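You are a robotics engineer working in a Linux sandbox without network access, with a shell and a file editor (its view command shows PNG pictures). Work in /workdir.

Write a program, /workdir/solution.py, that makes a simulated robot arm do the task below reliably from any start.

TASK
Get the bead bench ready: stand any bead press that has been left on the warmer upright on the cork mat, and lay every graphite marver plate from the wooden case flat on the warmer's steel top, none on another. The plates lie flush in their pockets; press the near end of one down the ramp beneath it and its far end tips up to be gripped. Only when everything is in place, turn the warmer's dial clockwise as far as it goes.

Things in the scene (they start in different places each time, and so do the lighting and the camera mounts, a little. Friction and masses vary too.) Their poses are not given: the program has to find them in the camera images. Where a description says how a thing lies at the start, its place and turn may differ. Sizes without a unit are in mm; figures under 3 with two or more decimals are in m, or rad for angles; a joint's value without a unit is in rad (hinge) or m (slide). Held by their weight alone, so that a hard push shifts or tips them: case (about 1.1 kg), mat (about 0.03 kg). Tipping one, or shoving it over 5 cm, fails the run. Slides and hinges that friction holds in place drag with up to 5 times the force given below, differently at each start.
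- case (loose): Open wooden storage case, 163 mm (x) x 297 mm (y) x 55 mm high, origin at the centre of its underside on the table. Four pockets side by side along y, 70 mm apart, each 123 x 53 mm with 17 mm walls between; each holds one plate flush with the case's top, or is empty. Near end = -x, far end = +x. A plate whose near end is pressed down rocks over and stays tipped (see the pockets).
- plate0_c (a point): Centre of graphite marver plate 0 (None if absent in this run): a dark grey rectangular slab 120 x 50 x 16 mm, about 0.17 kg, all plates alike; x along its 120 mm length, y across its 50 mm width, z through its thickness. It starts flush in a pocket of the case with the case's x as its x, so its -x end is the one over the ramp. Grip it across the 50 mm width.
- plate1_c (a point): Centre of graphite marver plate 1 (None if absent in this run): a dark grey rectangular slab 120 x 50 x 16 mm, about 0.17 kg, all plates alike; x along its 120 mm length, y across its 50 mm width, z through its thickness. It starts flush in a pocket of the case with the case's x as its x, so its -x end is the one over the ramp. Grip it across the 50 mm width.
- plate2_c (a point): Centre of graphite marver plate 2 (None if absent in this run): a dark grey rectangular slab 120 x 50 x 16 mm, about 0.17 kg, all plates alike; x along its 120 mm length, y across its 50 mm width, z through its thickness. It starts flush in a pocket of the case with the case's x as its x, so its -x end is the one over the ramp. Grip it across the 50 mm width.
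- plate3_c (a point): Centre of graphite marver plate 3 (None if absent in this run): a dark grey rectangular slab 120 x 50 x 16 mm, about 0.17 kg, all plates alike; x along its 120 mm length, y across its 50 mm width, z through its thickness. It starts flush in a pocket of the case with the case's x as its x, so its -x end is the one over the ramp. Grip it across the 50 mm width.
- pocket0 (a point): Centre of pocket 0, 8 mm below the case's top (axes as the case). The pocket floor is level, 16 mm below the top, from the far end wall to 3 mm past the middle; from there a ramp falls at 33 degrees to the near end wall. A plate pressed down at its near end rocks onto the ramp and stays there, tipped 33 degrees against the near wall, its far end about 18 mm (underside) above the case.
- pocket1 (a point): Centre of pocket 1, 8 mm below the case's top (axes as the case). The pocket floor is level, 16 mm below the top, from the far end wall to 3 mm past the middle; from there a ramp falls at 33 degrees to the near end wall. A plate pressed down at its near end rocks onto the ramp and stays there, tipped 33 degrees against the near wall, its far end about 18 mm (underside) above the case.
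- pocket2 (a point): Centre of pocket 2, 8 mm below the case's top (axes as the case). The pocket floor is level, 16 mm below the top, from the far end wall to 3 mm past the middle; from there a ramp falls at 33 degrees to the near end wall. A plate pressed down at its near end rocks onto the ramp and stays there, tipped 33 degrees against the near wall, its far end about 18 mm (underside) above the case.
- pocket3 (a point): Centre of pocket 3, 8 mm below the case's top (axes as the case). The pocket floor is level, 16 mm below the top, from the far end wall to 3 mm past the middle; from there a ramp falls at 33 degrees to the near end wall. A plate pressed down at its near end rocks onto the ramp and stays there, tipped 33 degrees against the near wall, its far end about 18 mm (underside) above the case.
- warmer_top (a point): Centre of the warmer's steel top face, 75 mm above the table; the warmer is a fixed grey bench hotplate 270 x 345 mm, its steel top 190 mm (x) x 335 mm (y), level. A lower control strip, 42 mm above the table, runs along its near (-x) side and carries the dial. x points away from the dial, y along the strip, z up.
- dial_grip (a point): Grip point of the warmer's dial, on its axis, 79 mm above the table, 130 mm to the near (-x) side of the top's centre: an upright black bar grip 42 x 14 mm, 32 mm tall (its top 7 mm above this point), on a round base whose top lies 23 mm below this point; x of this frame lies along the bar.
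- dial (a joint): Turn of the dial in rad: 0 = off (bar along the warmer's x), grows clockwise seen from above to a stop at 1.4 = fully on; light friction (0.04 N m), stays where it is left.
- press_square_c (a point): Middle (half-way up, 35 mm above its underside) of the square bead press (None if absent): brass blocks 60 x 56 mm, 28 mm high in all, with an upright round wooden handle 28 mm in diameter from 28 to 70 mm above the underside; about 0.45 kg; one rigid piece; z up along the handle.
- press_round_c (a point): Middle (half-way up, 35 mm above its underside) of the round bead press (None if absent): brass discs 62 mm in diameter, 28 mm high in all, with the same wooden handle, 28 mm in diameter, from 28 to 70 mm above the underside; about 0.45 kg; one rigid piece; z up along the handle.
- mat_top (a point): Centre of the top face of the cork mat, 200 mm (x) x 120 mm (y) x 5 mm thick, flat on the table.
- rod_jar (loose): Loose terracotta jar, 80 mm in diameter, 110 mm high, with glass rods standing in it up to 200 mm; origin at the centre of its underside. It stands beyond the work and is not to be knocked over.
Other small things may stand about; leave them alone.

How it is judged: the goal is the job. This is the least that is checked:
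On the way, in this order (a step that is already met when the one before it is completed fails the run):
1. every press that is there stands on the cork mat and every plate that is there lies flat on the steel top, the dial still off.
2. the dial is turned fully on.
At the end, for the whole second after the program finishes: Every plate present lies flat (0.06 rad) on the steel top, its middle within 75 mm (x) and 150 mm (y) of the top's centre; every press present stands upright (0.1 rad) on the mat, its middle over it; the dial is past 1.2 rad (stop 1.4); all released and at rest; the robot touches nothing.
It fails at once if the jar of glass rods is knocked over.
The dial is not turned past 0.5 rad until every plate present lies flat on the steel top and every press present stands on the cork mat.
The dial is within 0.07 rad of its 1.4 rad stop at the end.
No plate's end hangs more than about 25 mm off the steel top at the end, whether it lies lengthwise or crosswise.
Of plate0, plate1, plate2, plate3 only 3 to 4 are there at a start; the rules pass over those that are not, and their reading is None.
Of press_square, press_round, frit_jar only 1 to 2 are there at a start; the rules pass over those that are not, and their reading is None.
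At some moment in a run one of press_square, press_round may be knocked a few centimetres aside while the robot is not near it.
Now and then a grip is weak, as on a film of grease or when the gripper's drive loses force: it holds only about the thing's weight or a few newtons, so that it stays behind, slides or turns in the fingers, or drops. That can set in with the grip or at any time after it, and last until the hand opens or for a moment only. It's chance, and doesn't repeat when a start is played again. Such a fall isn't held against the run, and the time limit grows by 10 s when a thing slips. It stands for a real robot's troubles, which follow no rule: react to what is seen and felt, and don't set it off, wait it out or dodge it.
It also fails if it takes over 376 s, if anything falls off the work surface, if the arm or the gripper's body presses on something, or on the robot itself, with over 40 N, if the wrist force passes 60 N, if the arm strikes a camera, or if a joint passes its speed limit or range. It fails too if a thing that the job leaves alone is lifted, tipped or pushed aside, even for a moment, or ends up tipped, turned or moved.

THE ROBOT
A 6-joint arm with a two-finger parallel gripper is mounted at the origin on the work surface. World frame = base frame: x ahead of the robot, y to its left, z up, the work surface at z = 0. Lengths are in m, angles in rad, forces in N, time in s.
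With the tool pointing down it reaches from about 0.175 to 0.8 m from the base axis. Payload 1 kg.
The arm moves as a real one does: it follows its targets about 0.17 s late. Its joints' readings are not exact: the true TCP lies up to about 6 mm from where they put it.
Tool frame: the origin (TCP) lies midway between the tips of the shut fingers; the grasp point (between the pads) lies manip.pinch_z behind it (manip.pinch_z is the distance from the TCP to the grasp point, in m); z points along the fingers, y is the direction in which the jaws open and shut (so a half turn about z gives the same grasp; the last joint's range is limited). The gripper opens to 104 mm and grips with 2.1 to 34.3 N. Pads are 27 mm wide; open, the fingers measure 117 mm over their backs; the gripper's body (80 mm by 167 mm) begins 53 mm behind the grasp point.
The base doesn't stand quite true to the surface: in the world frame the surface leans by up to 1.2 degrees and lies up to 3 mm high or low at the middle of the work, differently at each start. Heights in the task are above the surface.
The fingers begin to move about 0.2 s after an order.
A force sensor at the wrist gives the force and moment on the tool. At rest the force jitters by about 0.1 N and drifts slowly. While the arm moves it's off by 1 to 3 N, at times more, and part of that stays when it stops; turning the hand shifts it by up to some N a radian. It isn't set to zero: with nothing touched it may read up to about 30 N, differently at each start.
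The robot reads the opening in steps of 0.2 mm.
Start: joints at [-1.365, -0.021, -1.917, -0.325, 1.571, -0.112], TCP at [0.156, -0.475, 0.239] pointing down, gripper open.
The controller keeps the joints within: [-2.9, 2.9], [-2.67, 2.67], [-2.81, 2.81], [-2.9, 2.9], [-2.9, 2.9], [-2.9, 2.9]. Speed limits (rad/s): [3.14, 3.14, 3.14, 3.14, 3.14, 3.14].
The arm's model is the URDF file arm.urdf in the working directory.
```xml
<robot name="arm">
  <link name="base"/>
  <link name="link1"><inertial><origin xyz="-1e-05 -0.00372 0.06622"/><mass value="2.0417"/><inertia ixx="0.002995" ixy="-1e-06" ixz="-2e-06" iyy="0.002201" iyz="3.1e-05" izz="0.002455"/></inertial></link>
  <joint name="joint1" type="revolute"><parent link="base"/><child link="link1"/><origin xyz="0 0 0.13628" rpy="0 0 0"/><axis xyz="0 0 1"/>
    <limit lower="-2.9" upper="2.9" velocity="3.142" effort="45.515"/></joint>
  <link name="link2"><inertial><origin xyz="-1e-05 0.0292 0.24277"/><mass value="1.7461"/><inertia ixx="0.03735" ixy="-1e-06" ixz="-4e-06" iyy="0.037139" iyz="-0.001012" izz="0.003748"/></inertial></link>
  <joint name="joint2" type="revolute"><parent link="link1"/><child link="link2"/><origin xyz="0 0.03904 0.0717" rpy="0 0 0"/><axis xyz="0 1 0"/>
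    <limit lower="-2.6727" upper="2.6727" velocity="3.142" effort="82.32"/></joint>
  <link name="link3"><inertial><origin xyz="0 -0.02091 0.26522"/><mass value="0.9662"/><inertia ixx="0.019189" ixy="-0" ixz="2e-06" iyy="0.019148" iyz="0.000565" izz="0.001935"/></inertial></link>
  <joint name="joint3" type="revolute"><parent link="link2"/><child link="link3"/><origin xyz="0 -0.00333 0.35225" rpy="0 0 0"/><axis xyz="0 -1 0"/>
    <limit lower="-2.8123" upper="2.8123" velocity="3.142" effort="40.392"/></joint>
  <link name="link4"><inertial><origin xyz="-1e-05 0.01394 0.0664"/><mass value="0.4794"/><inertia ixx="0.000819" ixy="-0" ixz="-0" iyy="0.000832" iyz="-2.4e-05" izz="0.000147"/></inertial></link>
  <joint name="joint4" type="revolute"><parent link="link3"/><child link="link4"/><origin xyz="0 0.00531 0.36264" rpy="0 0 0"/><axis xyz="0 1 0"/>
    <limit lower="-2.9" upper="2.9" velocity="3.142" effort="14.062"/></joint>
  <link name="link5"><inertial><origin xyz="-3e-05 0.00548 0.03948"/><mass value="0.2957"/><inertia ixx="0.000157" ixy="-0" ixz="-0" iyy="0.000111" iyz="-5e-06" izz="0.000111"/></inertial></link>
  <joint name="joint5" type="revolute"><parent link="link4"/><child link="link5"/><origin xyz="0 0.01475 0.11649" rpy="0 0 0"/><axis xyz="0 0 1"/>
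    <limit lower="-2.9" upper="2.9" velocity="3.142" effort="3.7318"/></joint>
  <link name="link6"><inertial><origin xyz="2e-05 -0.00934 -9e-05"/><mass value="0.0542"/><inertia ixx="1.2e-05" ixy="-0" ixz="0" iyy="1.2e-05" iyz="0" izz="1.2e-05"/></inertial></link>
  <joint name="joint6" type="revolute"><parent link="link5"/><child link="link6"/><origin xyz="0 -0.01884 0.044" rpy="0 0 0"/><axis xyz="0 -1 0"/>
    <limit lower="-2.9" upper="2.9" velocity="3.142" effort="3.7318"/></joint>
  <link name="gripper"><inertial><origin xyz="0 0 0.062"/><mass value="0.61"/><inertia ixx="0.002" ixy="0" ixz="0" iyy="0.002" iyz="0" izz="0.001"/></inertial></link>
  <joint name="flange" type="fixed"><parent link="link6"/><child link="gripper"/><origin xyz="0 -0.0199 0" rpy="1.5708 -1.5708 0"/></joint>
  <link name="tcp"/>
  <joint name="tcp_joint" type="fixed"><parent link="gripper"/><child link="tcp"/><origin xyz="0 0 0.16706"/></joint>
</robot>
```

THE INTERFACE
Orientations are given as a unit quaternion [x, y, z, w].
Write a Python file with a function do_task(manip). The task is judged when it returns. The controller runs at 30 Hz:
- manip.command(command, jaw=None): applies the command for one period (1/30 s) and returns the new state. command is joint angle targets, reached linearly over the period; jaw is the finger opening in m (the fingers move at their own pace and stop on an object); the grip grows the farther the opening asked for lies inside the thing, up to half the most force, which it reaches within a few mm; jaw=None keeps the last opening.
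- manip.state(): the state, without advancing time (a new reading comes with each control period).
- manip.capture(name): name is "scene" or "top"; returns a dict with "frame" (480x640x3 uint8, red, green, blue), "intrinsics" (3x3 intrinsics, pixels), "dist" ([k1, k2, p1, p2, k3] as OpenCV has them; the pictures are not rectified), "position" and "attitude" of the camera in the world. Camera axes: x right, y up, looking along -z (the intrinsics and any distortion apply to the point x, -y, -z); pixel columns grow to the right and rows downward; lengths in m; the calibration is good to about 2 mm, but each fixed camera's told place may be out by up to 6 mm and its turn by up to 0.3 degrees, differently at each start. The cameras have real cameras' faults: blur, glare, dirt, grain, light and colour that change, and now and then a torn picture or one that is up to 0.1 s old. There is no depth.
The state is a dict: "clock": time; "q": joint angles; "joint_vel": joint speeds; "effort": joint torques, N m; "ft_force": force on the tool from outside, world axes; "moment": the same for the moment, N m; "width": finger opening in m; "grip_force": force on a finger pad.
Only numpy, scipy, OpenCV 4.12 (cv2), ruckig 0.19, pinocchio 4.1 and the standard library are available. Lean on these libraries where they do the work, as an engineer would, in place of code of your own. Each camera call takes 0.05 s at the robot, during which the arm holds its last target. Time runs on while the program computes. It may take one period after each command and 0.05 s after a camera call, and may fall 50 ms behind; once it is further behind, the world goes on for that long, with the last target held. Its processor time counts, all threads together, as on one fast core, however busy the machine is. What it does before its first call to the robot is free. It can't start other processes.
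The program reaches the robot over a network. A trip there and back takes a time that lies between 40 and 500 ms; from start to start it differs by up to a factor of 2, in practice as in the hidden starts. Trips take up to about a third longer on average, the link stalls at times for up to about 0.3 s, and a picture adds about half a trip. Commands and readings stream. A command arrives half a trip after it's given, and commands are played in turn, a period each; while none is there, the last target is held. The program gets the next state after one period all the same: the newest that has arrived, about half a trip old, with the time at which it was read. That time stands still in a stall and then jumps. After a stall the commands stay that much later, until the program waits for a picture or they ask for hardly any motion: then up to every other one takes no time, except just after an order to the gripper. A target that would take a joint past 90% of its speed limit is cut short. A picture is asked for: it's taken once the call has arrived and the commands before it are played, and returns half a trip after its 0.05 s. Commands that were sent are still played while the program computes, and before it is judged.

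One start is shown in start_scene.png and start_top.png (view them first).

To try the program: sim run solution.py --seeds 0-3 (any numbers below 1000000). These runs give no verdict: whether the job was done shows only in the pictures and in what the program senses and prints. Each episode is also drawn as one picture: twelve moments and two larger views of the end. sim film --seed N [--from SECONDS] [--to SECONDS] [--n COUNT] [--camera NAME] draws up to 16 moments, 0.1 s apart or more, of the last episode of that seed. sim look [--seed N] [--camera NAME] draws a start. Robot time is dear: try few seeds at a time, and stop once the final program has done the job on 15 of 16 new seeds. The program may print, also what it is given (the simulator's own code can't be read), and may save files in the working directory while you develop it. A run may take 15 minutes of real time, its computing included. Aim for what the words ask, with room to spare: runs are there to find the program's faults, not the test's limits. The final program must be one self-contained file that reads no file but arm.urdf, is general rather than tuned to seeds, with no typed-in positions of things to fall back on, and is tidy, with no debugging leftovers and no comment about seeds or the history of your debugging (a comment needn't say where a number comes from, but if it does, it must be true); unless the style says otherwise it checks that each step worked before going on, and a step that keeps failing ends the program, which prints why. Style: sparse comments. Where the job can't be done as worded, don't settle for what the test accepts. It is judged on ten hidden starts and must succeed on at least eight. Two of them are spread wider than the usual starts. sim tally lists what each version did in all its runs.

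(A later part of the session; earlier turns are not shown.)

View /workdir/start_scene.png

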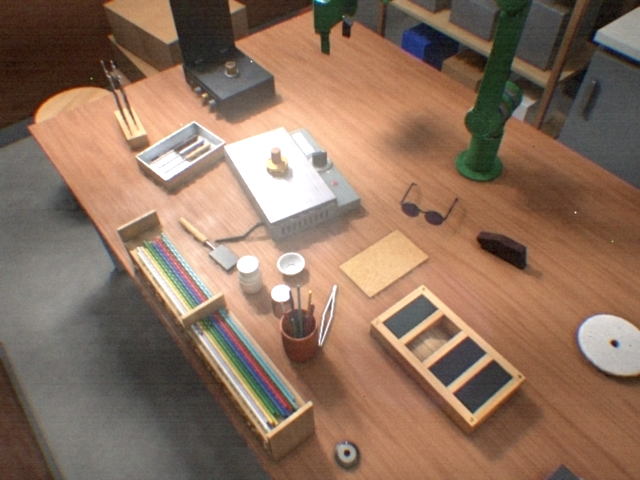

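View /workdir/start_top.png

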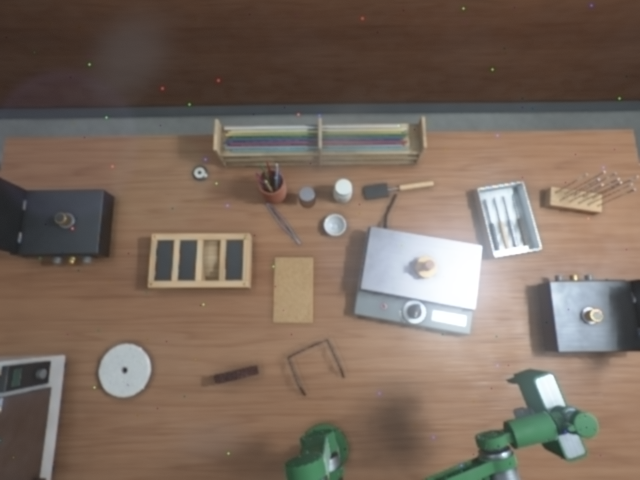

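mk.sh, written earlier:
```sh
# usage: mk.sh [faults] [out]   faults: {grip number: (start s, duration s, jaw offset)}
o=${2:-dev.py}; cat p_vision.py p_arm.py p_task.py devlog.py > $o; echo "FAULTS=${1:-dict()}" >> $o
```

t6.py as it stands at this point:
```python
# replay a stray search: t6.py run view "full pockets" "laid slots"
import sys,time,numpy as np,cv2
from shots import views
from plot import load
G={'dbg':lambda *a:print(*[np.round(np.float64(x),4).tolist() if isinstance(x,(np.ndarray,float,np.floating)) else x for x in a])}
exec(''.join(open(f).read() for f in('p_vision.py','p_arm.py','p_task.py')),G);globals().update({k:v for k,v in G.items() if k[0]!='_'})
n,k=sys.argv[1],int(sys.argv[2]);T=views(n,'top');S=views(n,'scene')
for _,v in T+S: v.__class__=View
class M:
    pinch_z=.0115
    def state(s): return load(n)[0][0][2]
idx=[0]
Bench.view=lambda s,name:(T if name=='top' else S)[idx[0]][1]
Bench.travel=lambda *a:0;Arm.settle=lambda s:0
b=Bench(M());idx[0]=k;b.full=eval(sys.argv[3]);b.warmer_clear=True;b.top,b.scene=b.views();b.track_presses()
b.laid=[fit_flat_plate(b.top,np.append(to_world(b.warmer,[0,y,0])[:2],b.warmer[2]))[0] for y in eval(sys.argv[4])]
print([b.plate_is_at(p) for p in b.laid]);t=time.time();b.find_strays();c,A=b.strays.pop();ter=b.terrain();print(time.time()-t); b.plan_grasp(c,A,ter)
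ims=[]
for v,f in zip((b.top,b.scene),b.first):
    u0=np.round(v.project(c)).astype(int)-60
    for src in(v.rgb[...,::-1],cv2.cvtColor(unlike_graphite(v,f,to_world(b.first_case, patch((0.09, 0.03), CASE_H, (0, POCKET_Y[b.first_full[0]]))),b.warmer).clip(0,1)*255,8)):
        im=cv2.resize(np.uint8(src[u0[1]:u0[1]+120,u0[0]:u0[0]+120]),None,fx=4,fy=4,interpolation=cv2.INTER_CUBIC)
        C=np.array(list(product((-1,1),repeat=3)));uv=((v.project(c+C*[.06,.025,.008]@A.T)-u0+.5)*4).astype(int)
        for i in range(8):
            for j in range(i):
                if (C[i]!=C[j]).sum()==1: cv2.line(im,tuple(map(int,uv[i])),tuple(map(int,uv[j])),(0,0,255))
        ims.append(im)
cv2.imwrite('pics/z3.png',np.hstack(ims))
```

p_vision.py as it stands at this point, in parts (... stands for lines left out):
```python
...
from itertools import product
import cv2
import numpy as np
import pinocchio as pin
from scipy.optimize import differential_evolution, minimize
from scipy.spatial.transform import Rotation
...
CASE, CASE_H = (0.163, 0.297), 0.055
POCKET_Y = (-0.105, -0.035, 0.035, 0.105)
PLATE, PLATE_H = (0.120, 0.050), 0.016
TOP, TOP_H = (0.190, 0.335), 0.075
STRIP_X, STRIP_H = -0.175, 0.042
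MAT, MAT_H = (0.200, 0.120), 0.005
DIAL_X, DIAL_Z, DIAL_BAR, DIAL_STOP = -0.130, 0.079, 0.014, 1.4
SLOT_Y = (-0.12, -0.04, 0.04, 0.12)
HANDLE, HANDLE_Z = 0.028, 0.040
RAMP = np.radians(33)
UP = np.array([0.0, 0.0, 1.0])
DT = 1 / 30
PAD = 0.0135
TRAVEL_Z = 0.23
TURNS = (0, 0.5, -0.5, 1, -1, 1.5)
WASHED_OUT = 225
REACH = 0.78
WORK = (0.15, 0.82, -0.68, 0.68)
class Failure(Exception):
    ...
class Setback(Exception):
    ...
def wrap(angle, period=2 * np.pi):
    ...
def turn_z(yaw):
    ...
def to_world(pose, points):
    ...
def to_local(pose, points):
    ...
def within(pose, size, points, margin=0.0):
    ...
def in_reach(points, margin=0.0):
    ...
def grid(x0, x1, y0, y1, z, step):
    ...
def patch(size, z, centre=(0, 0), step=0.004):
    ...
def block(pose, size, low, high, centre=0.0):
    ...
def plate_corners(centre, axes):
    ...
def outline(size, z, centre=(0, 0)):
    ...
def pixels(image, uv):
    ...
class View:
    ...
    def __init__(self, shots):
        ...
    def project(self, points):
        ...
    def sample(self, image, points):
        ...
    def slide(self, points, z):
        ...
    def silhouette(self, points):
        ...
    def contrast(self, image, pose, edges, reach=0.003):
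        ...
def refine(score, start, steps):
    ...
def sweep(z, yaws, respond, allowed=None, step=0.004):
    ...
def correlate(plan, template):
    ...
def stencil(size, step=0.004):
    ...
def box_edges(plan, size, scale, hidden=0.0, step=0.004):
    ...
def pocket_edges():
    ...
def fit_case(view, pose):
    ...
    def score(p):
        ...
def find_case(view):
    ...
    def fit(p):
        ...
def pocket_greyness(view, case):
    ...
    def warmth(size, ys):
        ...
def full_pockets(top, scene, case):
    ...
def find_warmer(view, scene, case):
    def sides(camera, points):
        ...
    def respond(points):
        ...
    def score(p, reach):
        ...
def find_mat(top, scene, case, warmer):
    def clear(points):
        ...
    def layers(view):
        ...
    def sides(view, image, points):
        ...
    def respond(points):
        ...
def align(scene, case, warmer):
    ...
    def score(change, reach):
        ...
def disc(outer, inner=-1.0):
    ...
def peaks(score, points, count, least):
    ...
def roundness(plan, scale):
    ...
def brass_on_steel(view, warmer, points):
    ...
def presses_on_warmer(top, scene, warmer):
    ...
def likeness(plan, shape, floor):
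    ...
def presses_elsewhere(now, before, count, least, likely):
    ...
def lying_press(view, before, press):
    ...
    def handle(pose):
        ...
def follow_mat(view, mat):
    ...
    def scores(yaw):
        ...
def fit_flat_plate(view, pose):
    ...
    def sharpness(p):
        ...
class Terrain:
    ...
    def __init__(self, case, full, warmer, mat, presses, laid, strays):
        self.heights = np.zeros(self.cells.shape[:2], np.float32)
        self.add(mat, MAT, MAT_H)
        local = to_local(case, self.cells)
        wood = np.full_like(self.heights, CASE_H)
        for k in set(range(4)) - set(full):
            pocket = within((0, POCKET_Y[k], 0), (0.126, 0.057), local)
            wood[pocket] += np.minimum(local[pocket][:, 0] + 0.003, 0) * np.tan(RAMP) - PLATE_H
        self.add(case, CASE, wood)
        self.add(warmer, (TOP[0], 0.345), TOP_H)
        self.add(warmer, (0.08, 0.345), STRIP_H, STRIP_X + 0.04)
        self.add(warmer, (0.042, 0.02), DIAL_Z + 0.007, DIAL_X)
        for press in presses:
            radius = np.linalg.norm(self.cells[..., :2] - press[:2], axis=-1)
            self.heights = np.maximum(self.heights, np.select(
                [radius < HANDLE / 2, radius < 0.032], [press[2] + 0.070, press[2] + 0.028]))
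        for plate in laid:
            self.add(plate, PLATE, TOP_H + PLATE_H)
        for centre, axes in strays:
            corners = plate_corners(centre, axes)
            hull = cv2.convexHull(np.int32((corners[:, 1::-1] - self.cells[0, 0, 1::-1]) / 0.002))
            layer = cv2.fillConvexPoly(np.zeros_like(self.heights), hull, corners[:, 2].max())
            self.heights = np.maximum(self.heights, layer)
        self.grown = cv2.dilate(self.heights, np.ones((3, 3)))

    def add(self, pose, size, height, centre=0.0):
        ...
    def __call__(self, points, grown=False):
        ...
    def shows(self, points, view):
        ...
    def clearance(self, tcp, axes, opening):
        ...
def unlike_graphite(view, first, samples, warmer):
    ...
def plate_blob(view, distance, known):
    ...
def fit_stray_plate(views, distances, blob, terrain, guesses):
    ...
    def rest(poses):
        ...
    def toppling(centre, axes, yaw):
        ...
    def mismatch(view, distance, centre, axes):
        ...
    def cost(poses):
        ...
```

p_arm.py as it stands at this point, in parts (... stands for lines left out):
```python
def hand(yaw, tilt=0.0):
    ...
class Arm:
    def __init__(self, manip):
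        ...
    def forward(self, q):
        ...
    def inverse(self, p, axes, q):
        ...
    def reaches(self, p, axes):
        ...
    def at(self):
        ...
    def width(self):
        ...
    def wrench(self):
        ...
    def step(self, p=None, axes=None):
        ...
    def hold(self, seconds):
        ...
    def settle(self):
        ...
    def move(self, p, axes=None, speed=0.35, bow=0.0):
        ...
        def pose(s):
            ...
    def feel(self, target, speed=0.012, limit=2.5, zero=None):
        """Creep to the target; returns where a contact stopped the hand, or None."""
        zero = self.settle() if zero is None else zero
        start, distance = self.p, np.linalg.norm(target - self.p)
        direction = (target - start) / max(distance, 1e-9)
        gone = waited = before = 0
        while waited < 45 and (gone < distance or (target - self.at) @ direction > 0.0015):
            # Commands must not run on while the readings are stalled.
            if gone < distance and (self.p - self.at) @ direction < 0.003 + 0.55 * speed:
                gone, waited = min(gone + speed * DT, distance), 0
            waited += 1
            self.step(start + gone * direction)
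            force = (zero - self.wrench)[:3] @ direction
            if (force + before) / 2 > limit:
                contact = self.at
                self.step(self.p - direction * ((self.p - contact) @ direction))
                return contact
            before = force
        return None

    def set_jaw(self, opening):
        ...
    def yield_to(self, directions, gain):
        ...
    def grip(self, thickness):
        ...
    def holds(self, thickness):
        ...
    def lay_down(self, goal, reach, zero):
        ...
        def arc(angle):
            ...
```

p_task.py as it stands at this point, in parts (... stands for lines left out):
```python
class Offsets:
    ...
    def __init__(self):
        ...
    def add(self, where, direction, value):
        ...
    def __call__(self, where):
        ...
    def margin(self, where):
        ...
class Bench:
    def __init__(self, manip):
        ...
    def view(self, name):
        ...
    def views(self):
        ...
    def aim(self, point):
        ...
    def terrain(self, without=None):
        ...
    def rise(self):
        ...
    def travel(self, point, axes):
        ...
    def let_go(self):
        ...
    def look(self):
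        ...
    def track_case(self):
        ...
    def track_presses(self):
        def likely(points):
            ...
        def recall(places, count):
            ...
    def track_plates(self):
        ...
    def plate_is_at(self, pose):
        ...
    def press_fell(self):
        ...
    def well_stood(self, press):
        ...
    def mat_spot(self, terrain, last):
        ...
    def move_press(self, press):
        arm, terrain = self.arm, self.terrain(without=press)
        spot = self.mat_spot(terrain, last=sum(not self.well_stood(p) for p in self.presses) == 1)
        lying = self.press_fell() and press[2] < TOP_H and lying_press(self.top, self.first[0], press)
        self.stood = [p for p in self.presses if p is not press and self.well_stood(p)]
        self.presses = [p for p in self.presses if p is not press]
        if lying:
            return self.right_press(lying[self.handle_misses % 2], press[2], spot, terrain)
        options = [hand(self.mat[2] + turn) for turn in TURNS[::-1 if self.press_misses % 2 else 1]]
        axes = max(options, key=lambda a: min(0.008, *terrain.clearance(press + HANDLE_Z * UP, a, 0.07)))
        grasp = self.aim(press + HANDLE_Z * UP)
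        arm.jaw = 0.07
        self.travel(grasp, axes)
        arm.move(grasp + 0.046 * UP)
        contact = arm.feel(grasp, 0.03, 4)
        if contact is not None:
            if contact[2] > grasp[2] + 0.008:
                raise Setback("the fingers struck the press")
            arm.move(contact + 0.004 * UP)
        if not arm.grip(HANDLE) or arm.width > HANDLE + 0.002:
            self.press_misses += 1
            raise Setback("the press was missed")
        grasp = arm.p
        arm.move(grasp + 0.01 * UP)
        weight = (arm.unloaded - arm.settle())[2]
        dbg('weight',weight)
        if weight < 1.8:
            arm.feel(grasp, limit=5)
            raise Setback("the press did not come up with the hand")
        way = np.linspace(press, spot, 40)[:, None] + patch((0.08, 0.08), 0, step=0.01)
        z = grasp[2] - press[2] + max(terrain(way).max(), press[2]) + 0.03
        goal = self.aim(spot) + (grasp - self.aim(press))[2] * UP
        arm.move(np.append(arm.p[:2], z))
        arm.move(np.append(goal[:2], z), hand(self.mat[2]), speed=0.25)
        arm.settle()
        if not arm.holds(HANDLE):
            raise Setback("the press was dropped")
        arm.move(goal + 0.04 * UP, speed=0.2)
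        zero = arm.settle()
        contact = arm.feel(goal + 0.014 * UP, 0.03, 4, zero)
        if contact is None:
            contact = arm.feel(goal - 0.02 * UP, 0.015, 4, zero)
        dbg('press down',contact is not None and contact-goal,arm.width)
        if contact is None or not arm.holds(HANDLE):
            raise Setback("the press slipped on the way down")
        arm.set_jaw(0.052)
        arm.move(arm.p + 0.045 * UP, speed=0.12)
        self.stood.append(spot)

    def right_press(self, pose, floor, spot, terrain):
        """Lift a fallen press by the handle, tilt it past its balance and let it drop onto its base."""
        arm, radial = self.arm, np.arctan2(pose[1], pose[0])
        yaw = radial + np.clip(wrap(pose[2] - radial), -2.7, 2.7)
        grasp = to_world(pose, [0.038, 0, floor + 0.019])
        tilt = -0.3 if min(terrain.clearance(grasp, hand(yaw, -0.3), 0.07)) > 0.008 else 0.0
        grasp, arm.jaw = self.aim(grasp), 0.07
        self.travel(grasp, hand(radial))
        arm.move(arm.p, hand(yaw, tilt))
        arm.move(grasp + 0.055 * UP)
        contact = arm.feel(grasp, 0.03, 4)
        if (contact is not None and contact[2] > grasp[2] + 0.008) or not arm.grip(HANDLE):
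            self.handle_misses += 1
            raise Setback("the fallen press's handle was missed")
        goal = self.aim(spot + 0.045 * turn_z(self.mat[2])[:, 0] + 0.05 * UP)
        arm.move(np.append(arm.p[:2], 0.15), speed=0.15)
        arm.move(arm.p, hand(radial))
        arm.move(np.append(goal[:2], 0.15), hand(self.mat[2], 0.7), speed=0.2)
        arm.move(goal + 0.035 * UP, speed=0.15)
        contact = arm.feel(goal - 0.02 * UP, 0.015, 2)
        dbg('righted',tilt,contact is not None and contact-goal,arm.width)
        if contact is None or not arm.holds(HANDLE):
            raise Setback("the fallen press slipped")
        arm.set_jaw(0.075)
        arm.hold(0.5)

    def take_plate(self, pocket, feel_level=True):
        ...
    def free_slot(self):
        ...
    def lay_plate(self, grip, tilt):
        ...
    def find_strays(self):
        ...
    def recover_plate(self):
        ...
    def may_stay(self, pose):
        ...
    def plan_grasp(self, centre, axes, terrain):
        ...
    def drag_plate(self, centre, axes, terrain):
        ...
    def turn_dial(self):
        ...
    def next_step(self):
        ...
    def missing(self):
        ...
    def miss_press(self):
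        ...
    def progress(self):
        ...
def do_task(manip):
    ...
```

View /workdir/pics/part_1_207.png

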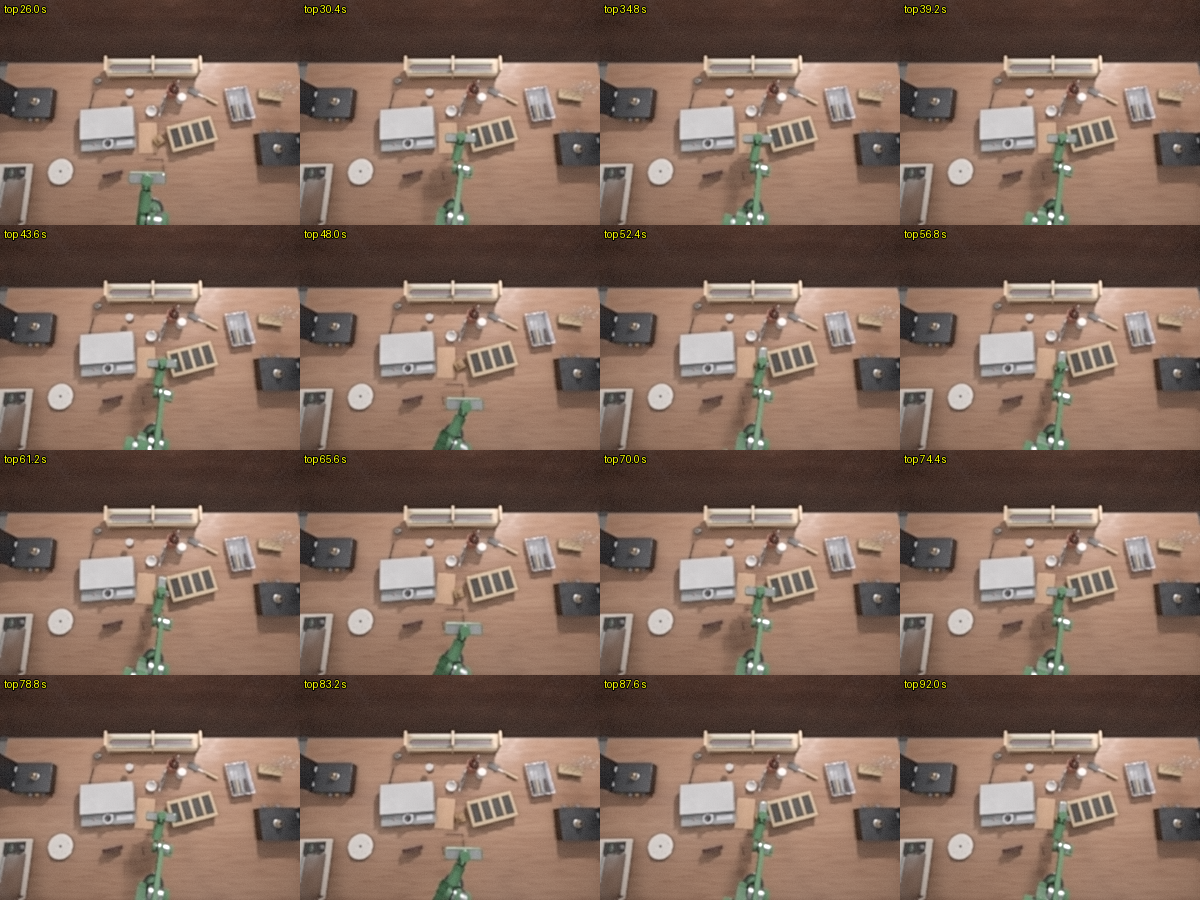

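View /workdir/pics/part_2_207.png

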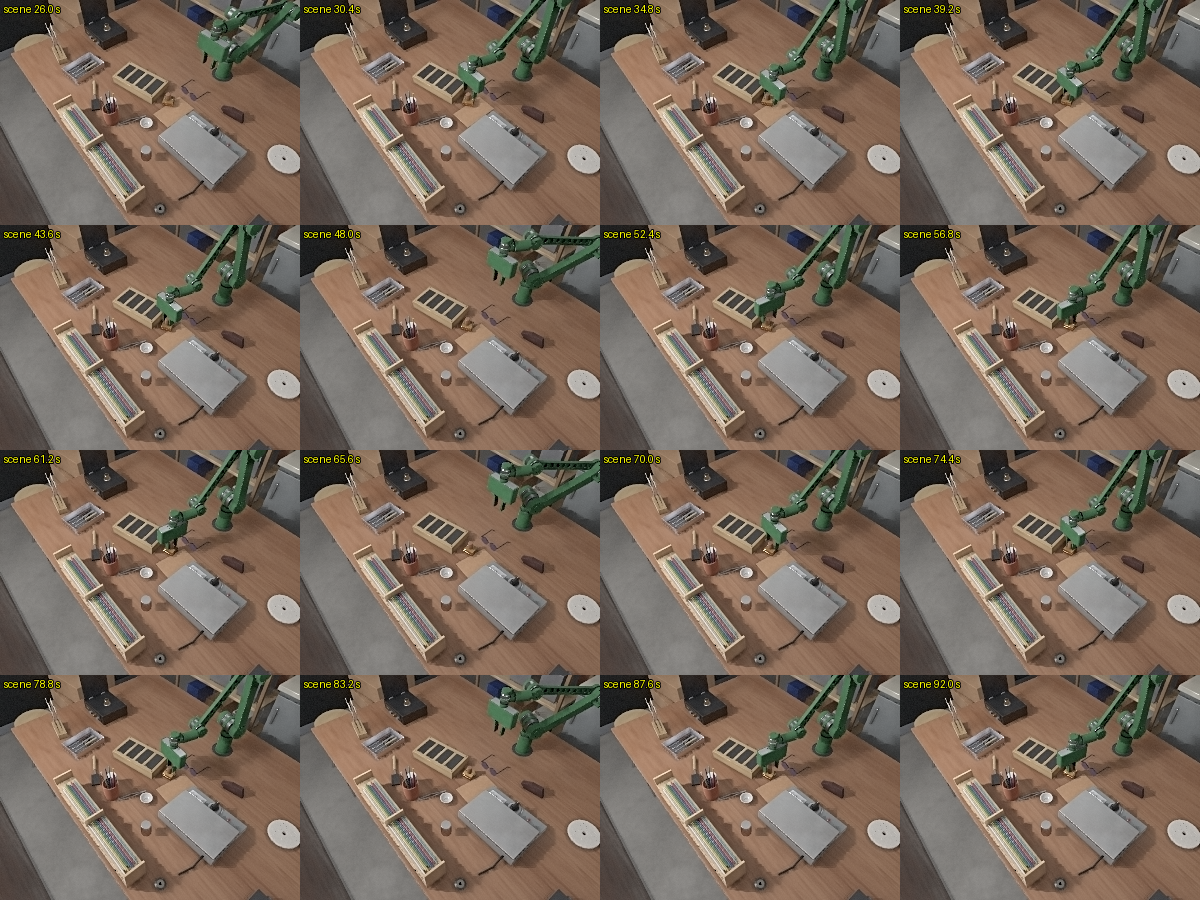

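```bash
cd /workdir && sh mk.sh '{"presses":1}'; sim run dev.py --seeds 207 | grep -v -e align -e pockets; python plot.py - 28 66
```

View /workdir/pics/plot.png

```text
seed 207: ran (85.69 s, 4.12 s of it while the program computed)
  peaks (forces smoothed over 0.04 s; joint_speed as a share of its limit): {'wrist_N': 18.38, 'joint_speed': 0.49}
  printed:
    data/run_5501265665.pkl
       0.0 warmer [0.4858, 0.2935] 1.1716
       0.0 peak [0.4988, 0.2836] 1.4392
       0.0 [0.4551, -0.2501, 0.252] [0.522, 0.296, 0.0735] [0.434, 0.032, 0.0] [0, 1, 2, 3]
      13.9 grip 0.0276 17.1453 [-0.5331, 0.7204, 0.2389, 0.0854, 0.0679, 0.0016]
      14.8 weight 5.6837
      21.2 press down [0.0009, -0.0, 0.0009] 0.0276
      24.9 peak [0.4146, -0.0359] 0.9552
      24.9 presses [-0.0194, -0.0679, 0.0]
      34.3 recentre -2.1634 0.0332
      35.5 recentre 5.3291 0.0352
      37.8 recentre 2.6439 0.0132
      38.5 recentre 5.0666 0.0151
      41.0 recentre -2.7118 0.0132
      42.9 moving a press: the press was missed
      45.9 mat 0.9436 0.5838 [0.004, 0.016, 0.0] 0.0
      45.9 peak [0.4153, -0.0384] 0.868
      45.9 presses [-0.0227, -0.0864, 0.0]
      45.9 lying 0.6188 0.7502
      54.0 recentre -2.2988 0.0312
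      55.0 recentre 2.2667 0.0332
      56.1 recentre -2.098 0.0352
      57.6 recentre 2.3255 0.0359
      58.6 recentre -2.9418 0.0379
      59.6 moving a press: the press was missed
      62.8 peak [0.4106, -0.0372] 0.9207
      62.8 presses [-0.0274, -0.0852, 0.0]
      62.8 lying 0.6311 0.7805
      71.0 recentre -2.4719 0.0311
      74.2 grip 0.0276 17.1571 [-0.2025, -0.5002, 0.0338, 0.0265, 0.0594, -0.0062]
      75.0 weight 1.9285
      78.4 press down [0.002, -0.0002, 0.0307] 0.0263
      82.0 mat 0.4035 0.1829 [0.012, 0.008, 0.0] 0.0
      82.0 peak [0.4217, 0.0529] 0.8182
      82.0 presses [-0.0283, -0.0031, 0.005]
      82.0 The bench is ready.
seed 207 drawn, picture: /workdir/pics/film_59_207.png
1 run
```

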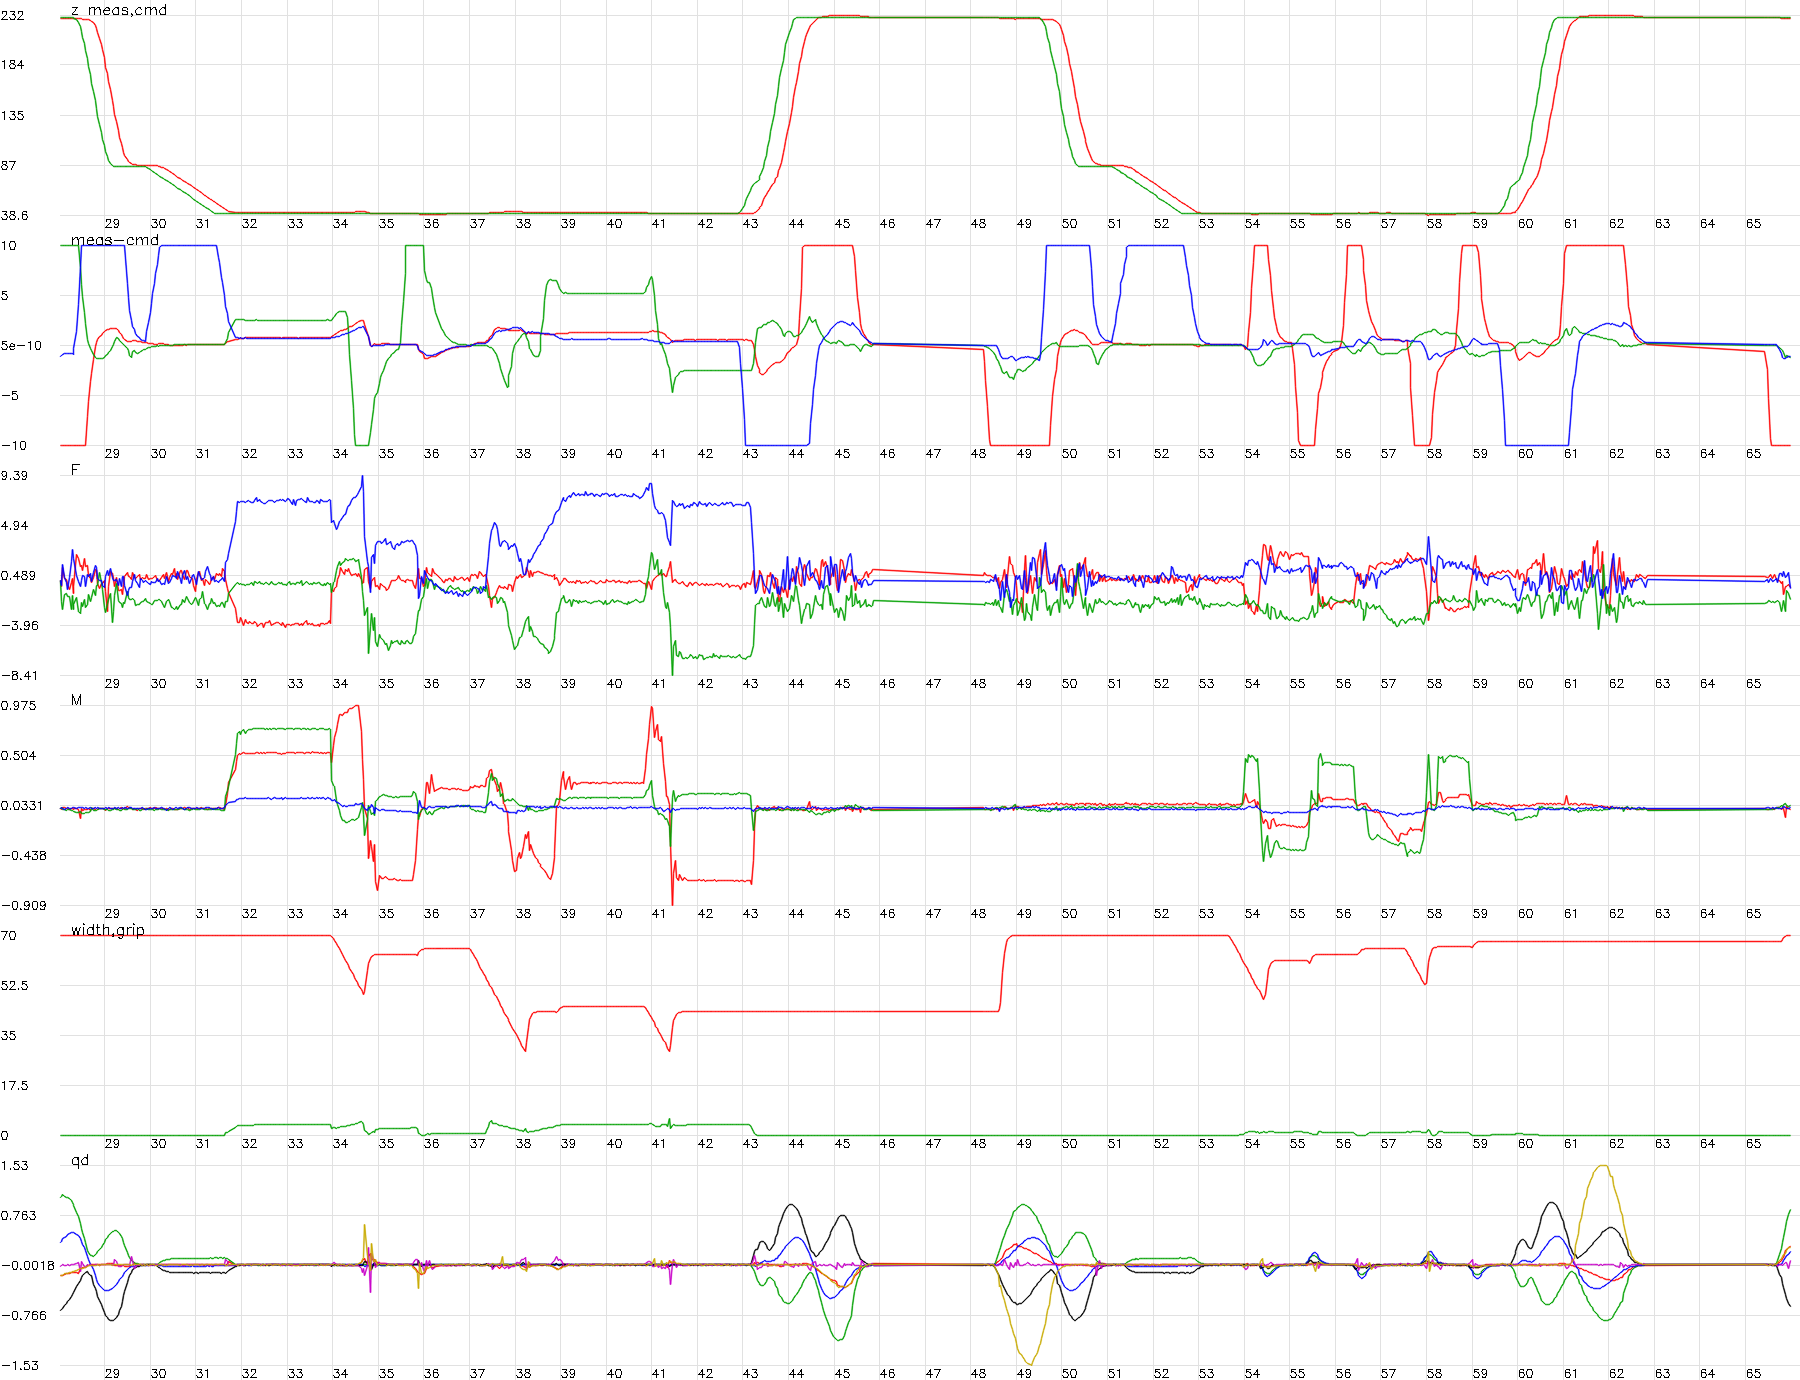

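```bash
cd /workdir && python plot.py - 68 82; sim film --seed 207 --from 73 --to 81 --n 8; python - <<'E'
import cv2,glob,os,numpy as np
f=max(glob.glob('pics/part_*_207.png'),key=os.path.getmtime); im=cv2.imread(f); print(im.shape)
h=225;w=300
t=[cv2.resize(im[r*h+55:r*h+135,c*w+130:c*w+220],None,fx=4,fy=4,interpolation=cv2.INTER_CUBIC) for r in range(2) for c in range(4)]
cv2.imwrite('pics/z.png',np.vstack([np.hstack(t[:4]),np.hstack(t[4:])]))
E
```

View /workdir/pics/plot.png

View /workdir/pics/film_59_207.png

```text
picture: /workdir/pics/part_3_207.png
(900, 1200, 3)
```

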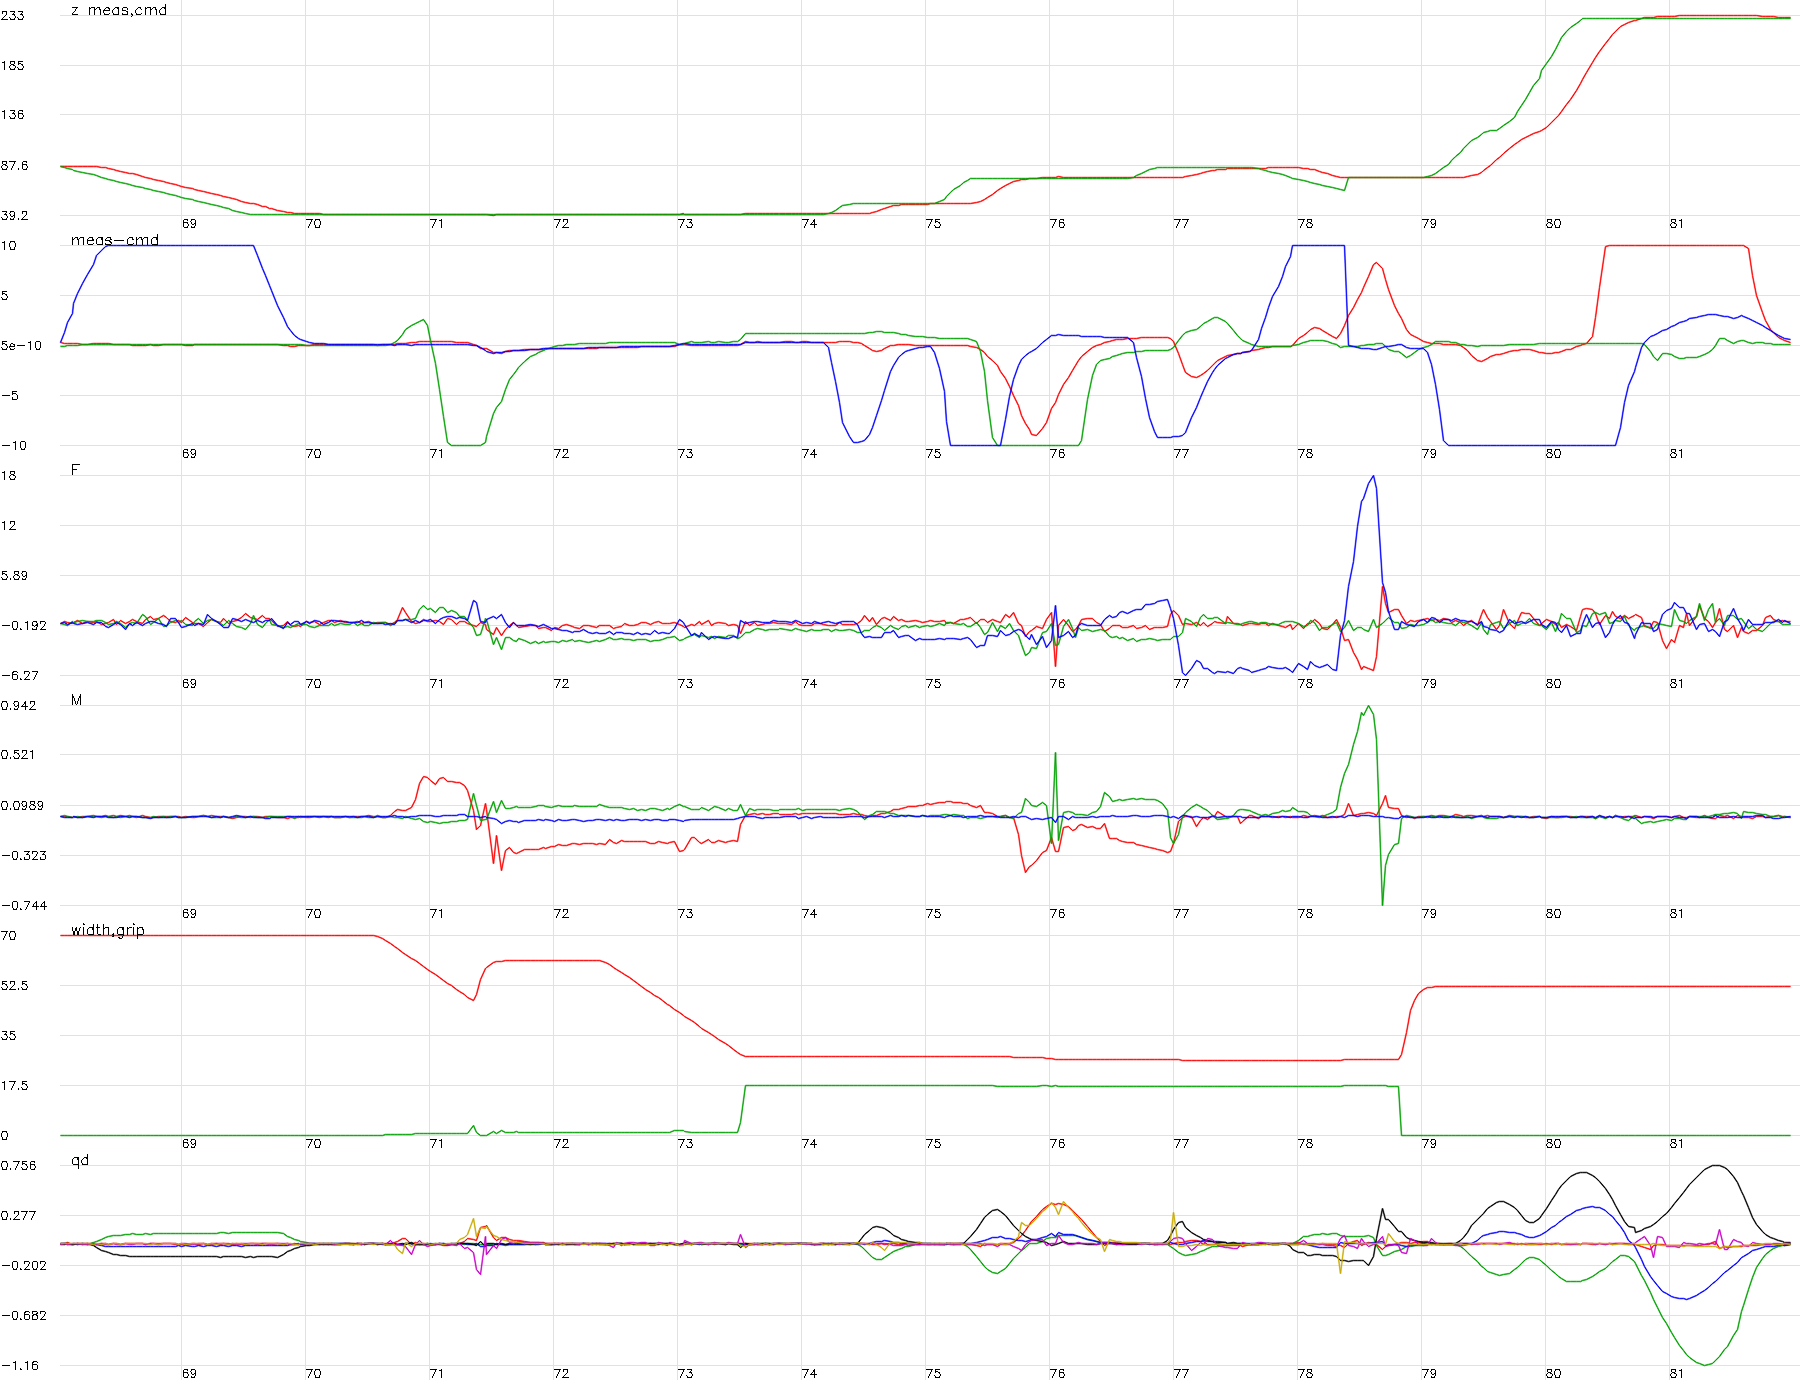

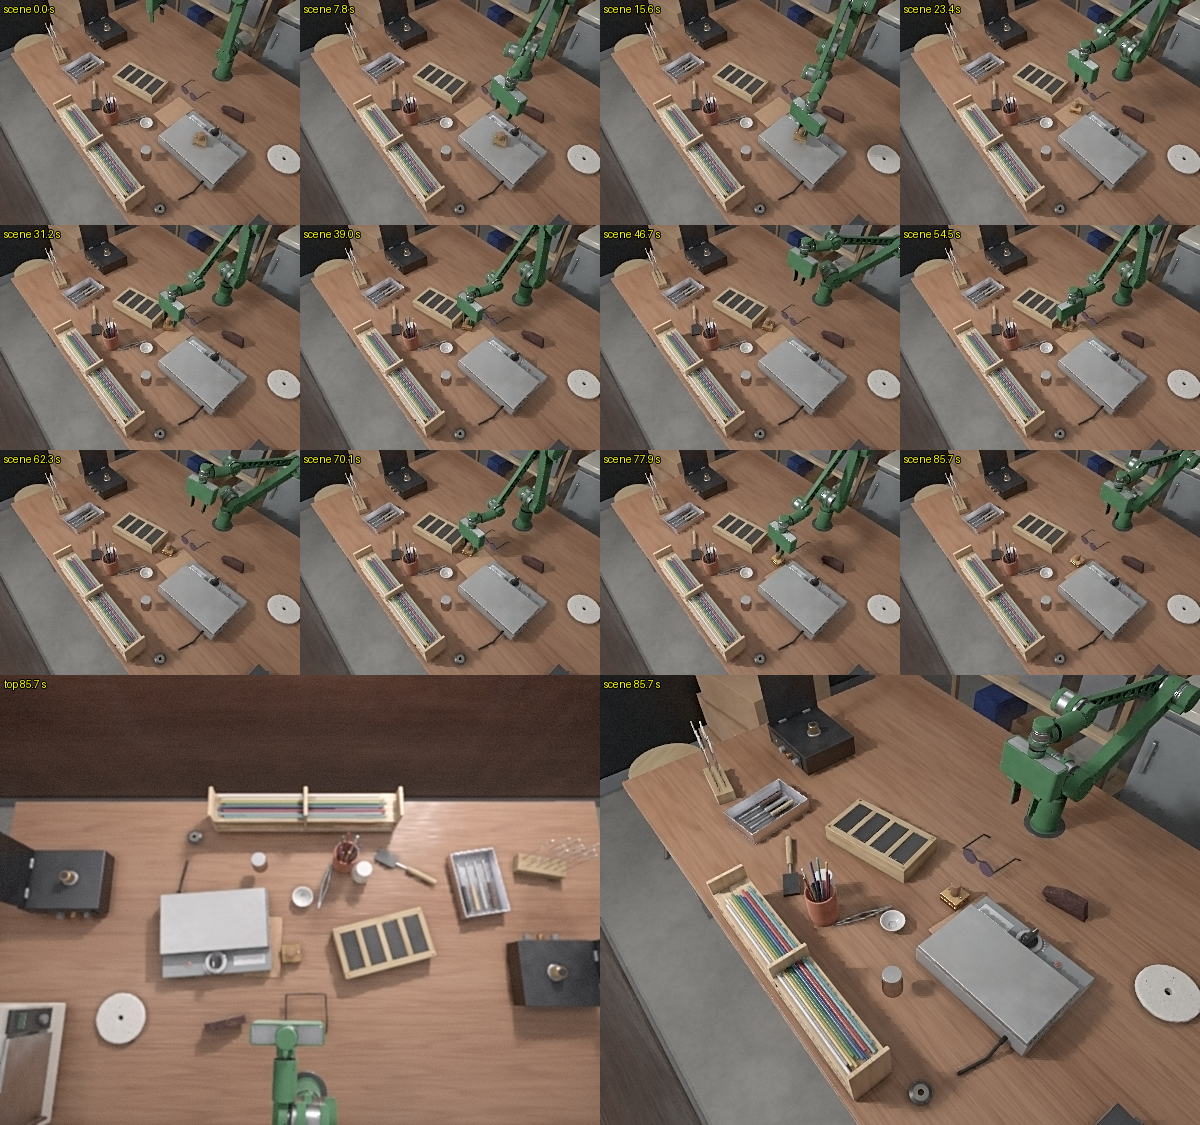

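```bash
cd /workdir && python - <<'E'
def edit(f,pairs):
    s=open(f).read()
    for a,b in pairs:
        assert s.count(a)==1,a
        s=s.replace(a,b)
    open(f,'w').write(s)
edit('p_vision.py',[("HANDLE, HANDLE_Z = 0.028, 0.040","PRESS_H, HANDLE, HANDLE_HELD = 0.070, 0.028, 0.031"),("press[2] + 0.070,","press[2] + PRESS_H,")])
edit('p_arm.py',[("""            before = force
        return None""","""            before = force
        return self.at if (zero - self.hold(0.2))[:3] @ direction > limit else None""")])
s=open('p_task.py').read()
i=s.index("        options = [hand(self.mat[2] + turn)"); j=s.index("        arm.move(goal + 0.04 * UP, speed=0.2)")
s=s[:i]+'''        grasp = press + (PRESS_H - HANDLE_HELD) * UP
        options = [hand(self.mat[2] + turn) for turn in TURNS[::-1 if self.press_misses % 2 else 1]]
        held = self.grip_press(press, max(options, key=lambda a: min(0.008, *terrain.clearance(grasp, a, 0.07))))
        # Carried this high, a sliding press leaves the fingers before it can drag the mat along.
        way = np.linspace(press, spot, 40)[:, None] + patch((0.08, 0.08), 0, step=0.01)
        z = held + max(terrain(way).max(), press[2]) + HANDLE_HELD + 0.012
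        goal = self.aim(spot)
        goal[2] += held - self.offset(press)[2]
        arm.move(np.append(arm.p[:2], z))
        arm.settle()
        if arm.holds(HANDLE):
            arm.move(np.append(goal[:2], z), hand(self.mat[2]), speed=0.25)
            arm.settle()
        if not arm.holds(HANDLE):
            raise Setback("the press was dropped")
'''+s[j:]
a="    def right_press(self"
s=s.replace(a,'''    def grip_press(self, press, axes):
        """Find the handle's top by touch and grip below it; returns the TCP's height over the press's floor."""
        arm, top = self.arm, self.aim(press + PRESS_H * UP)
        arm.jaw = 0.01
        self.travel(top, axes)
        arm.move(top + 0.02 * UP)
        contact = arm.feel(top - 0.02 * UP, 0.015, 3)
        dbg('handle top',contact is not None and contact-top)
        if contact is None:
            self.press_misses += 1
            raise Setback("the press was not felt")
        grasp = np.append(top[:2], contact[2] - HANDLE_HELD)
        arm.move(contact + 0.008 * UP)
        arm.set_jaw(0.07)
        contact = arm.feel(grasp, 0.03, 4)
        if contact is not None:
            if contact[2] > grasp[2] + 0.008:
                self.press_misses += 1
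                raise Setback("the fingers struck the press")
            arm.move(contact + 0.004 * UP)
        if not arm.grip(HANDLE) or arm.width > HANDLE + 0.002:
            self.press_misses += 1
            raise Setback("the press was missed")
        grasp = arm.p
        # The small way back unloads the fingers if the press has stayed on the ground.
        arm.move(grasp + 0.012 * UP)
        arm.hold(0.2)
        arm.move(grasp + 0.009 * UP)
        weight = (arm.unloaded - arm.settle())[2]
        dbg('weight',weight)
        if weight < 1.8:
            raise Setback("the press did not come up with the hand")
        return grasp[2] - press[2]

'''+a)
open('p_task.py','w').write(s)
E
grep -n HANDLE_Z p_*.py; sed -n '/def move_press/,/def grip_press/p' p_task.py
```

```text
    def move_press(self, press):
        arm, terrain = self.arm, self.terrain(without=press)
        spot = self.mat_spot(terrain, last=sum(not self.well_stood(p) for p in self.presses) == 1)
        lying = self.press_fell() and press[2] < TOP_H and lying_press(self.top, self.first[0], press)
        self.stood = [p for p in self.presses if p is not press and self.well_stood(p)]
        self.presses = [p for p in self.presses if p is not press]
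        if lying:
            return self.right_press(lying[self.handle_misses % 2], press[2], spot, terrain)
        grasp = press + (PRESS_H - HANDLE_HELD) * UP
        options = [hand(self.mat[2] + turn) for turn in TURNS[::-1 if self.press_misses % 2 else 1]]
        held = self.grip_press(press, max(options, key=lambda a: min(0.008, *terrain.clearance(grasp, a, 0.07))))
        # Carried this high, a sliding press leaves the fingers before it can drag the mat along.
        way = np.linspace(press, spot, 40)[:, None] + patch((0.08, 0.08), 0, step=0.01)
        z = held + max(terrain(way).max(), press[2]) + HANDLE_HELD + 0.012
        goal = self.aim(spot)
        goal[2] += held - self.offset(press)[2]
        arm.move(np.append(arm.p[:2], z))
        arm.settle()
        if arm.holds(HANDLE):
            arm.move(np.append(goal[:2], z), hand(self.mat[2]), speed=0.25)
            arm.settle()
        if not arm.holds(HANDLE):
            raise Setback("the press was dropped")
        arm.move(goal + 0.04 * UP, speed=0.2)
        zero = arm.settle()
        contact = arm.feel(goal + 0.014 * UP, 0.03, 4, zero)
        if contact is None:
            contact = arm.feel(goal - 0.02 * UP, 0.015, 4, zero)
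        dbg('press down',contact is not None and contact-goal,arm.width)
        if contact is None or not arm.holds(HANDLE):
            raise Setback("the press slipped on the way down")
        arm.set_jaw(0.052)
        arm.move(arm.p + 0.045 * UP, speed=0.12)
        self.stood.append(spot)

    def grip_press(self, press, axes):
```

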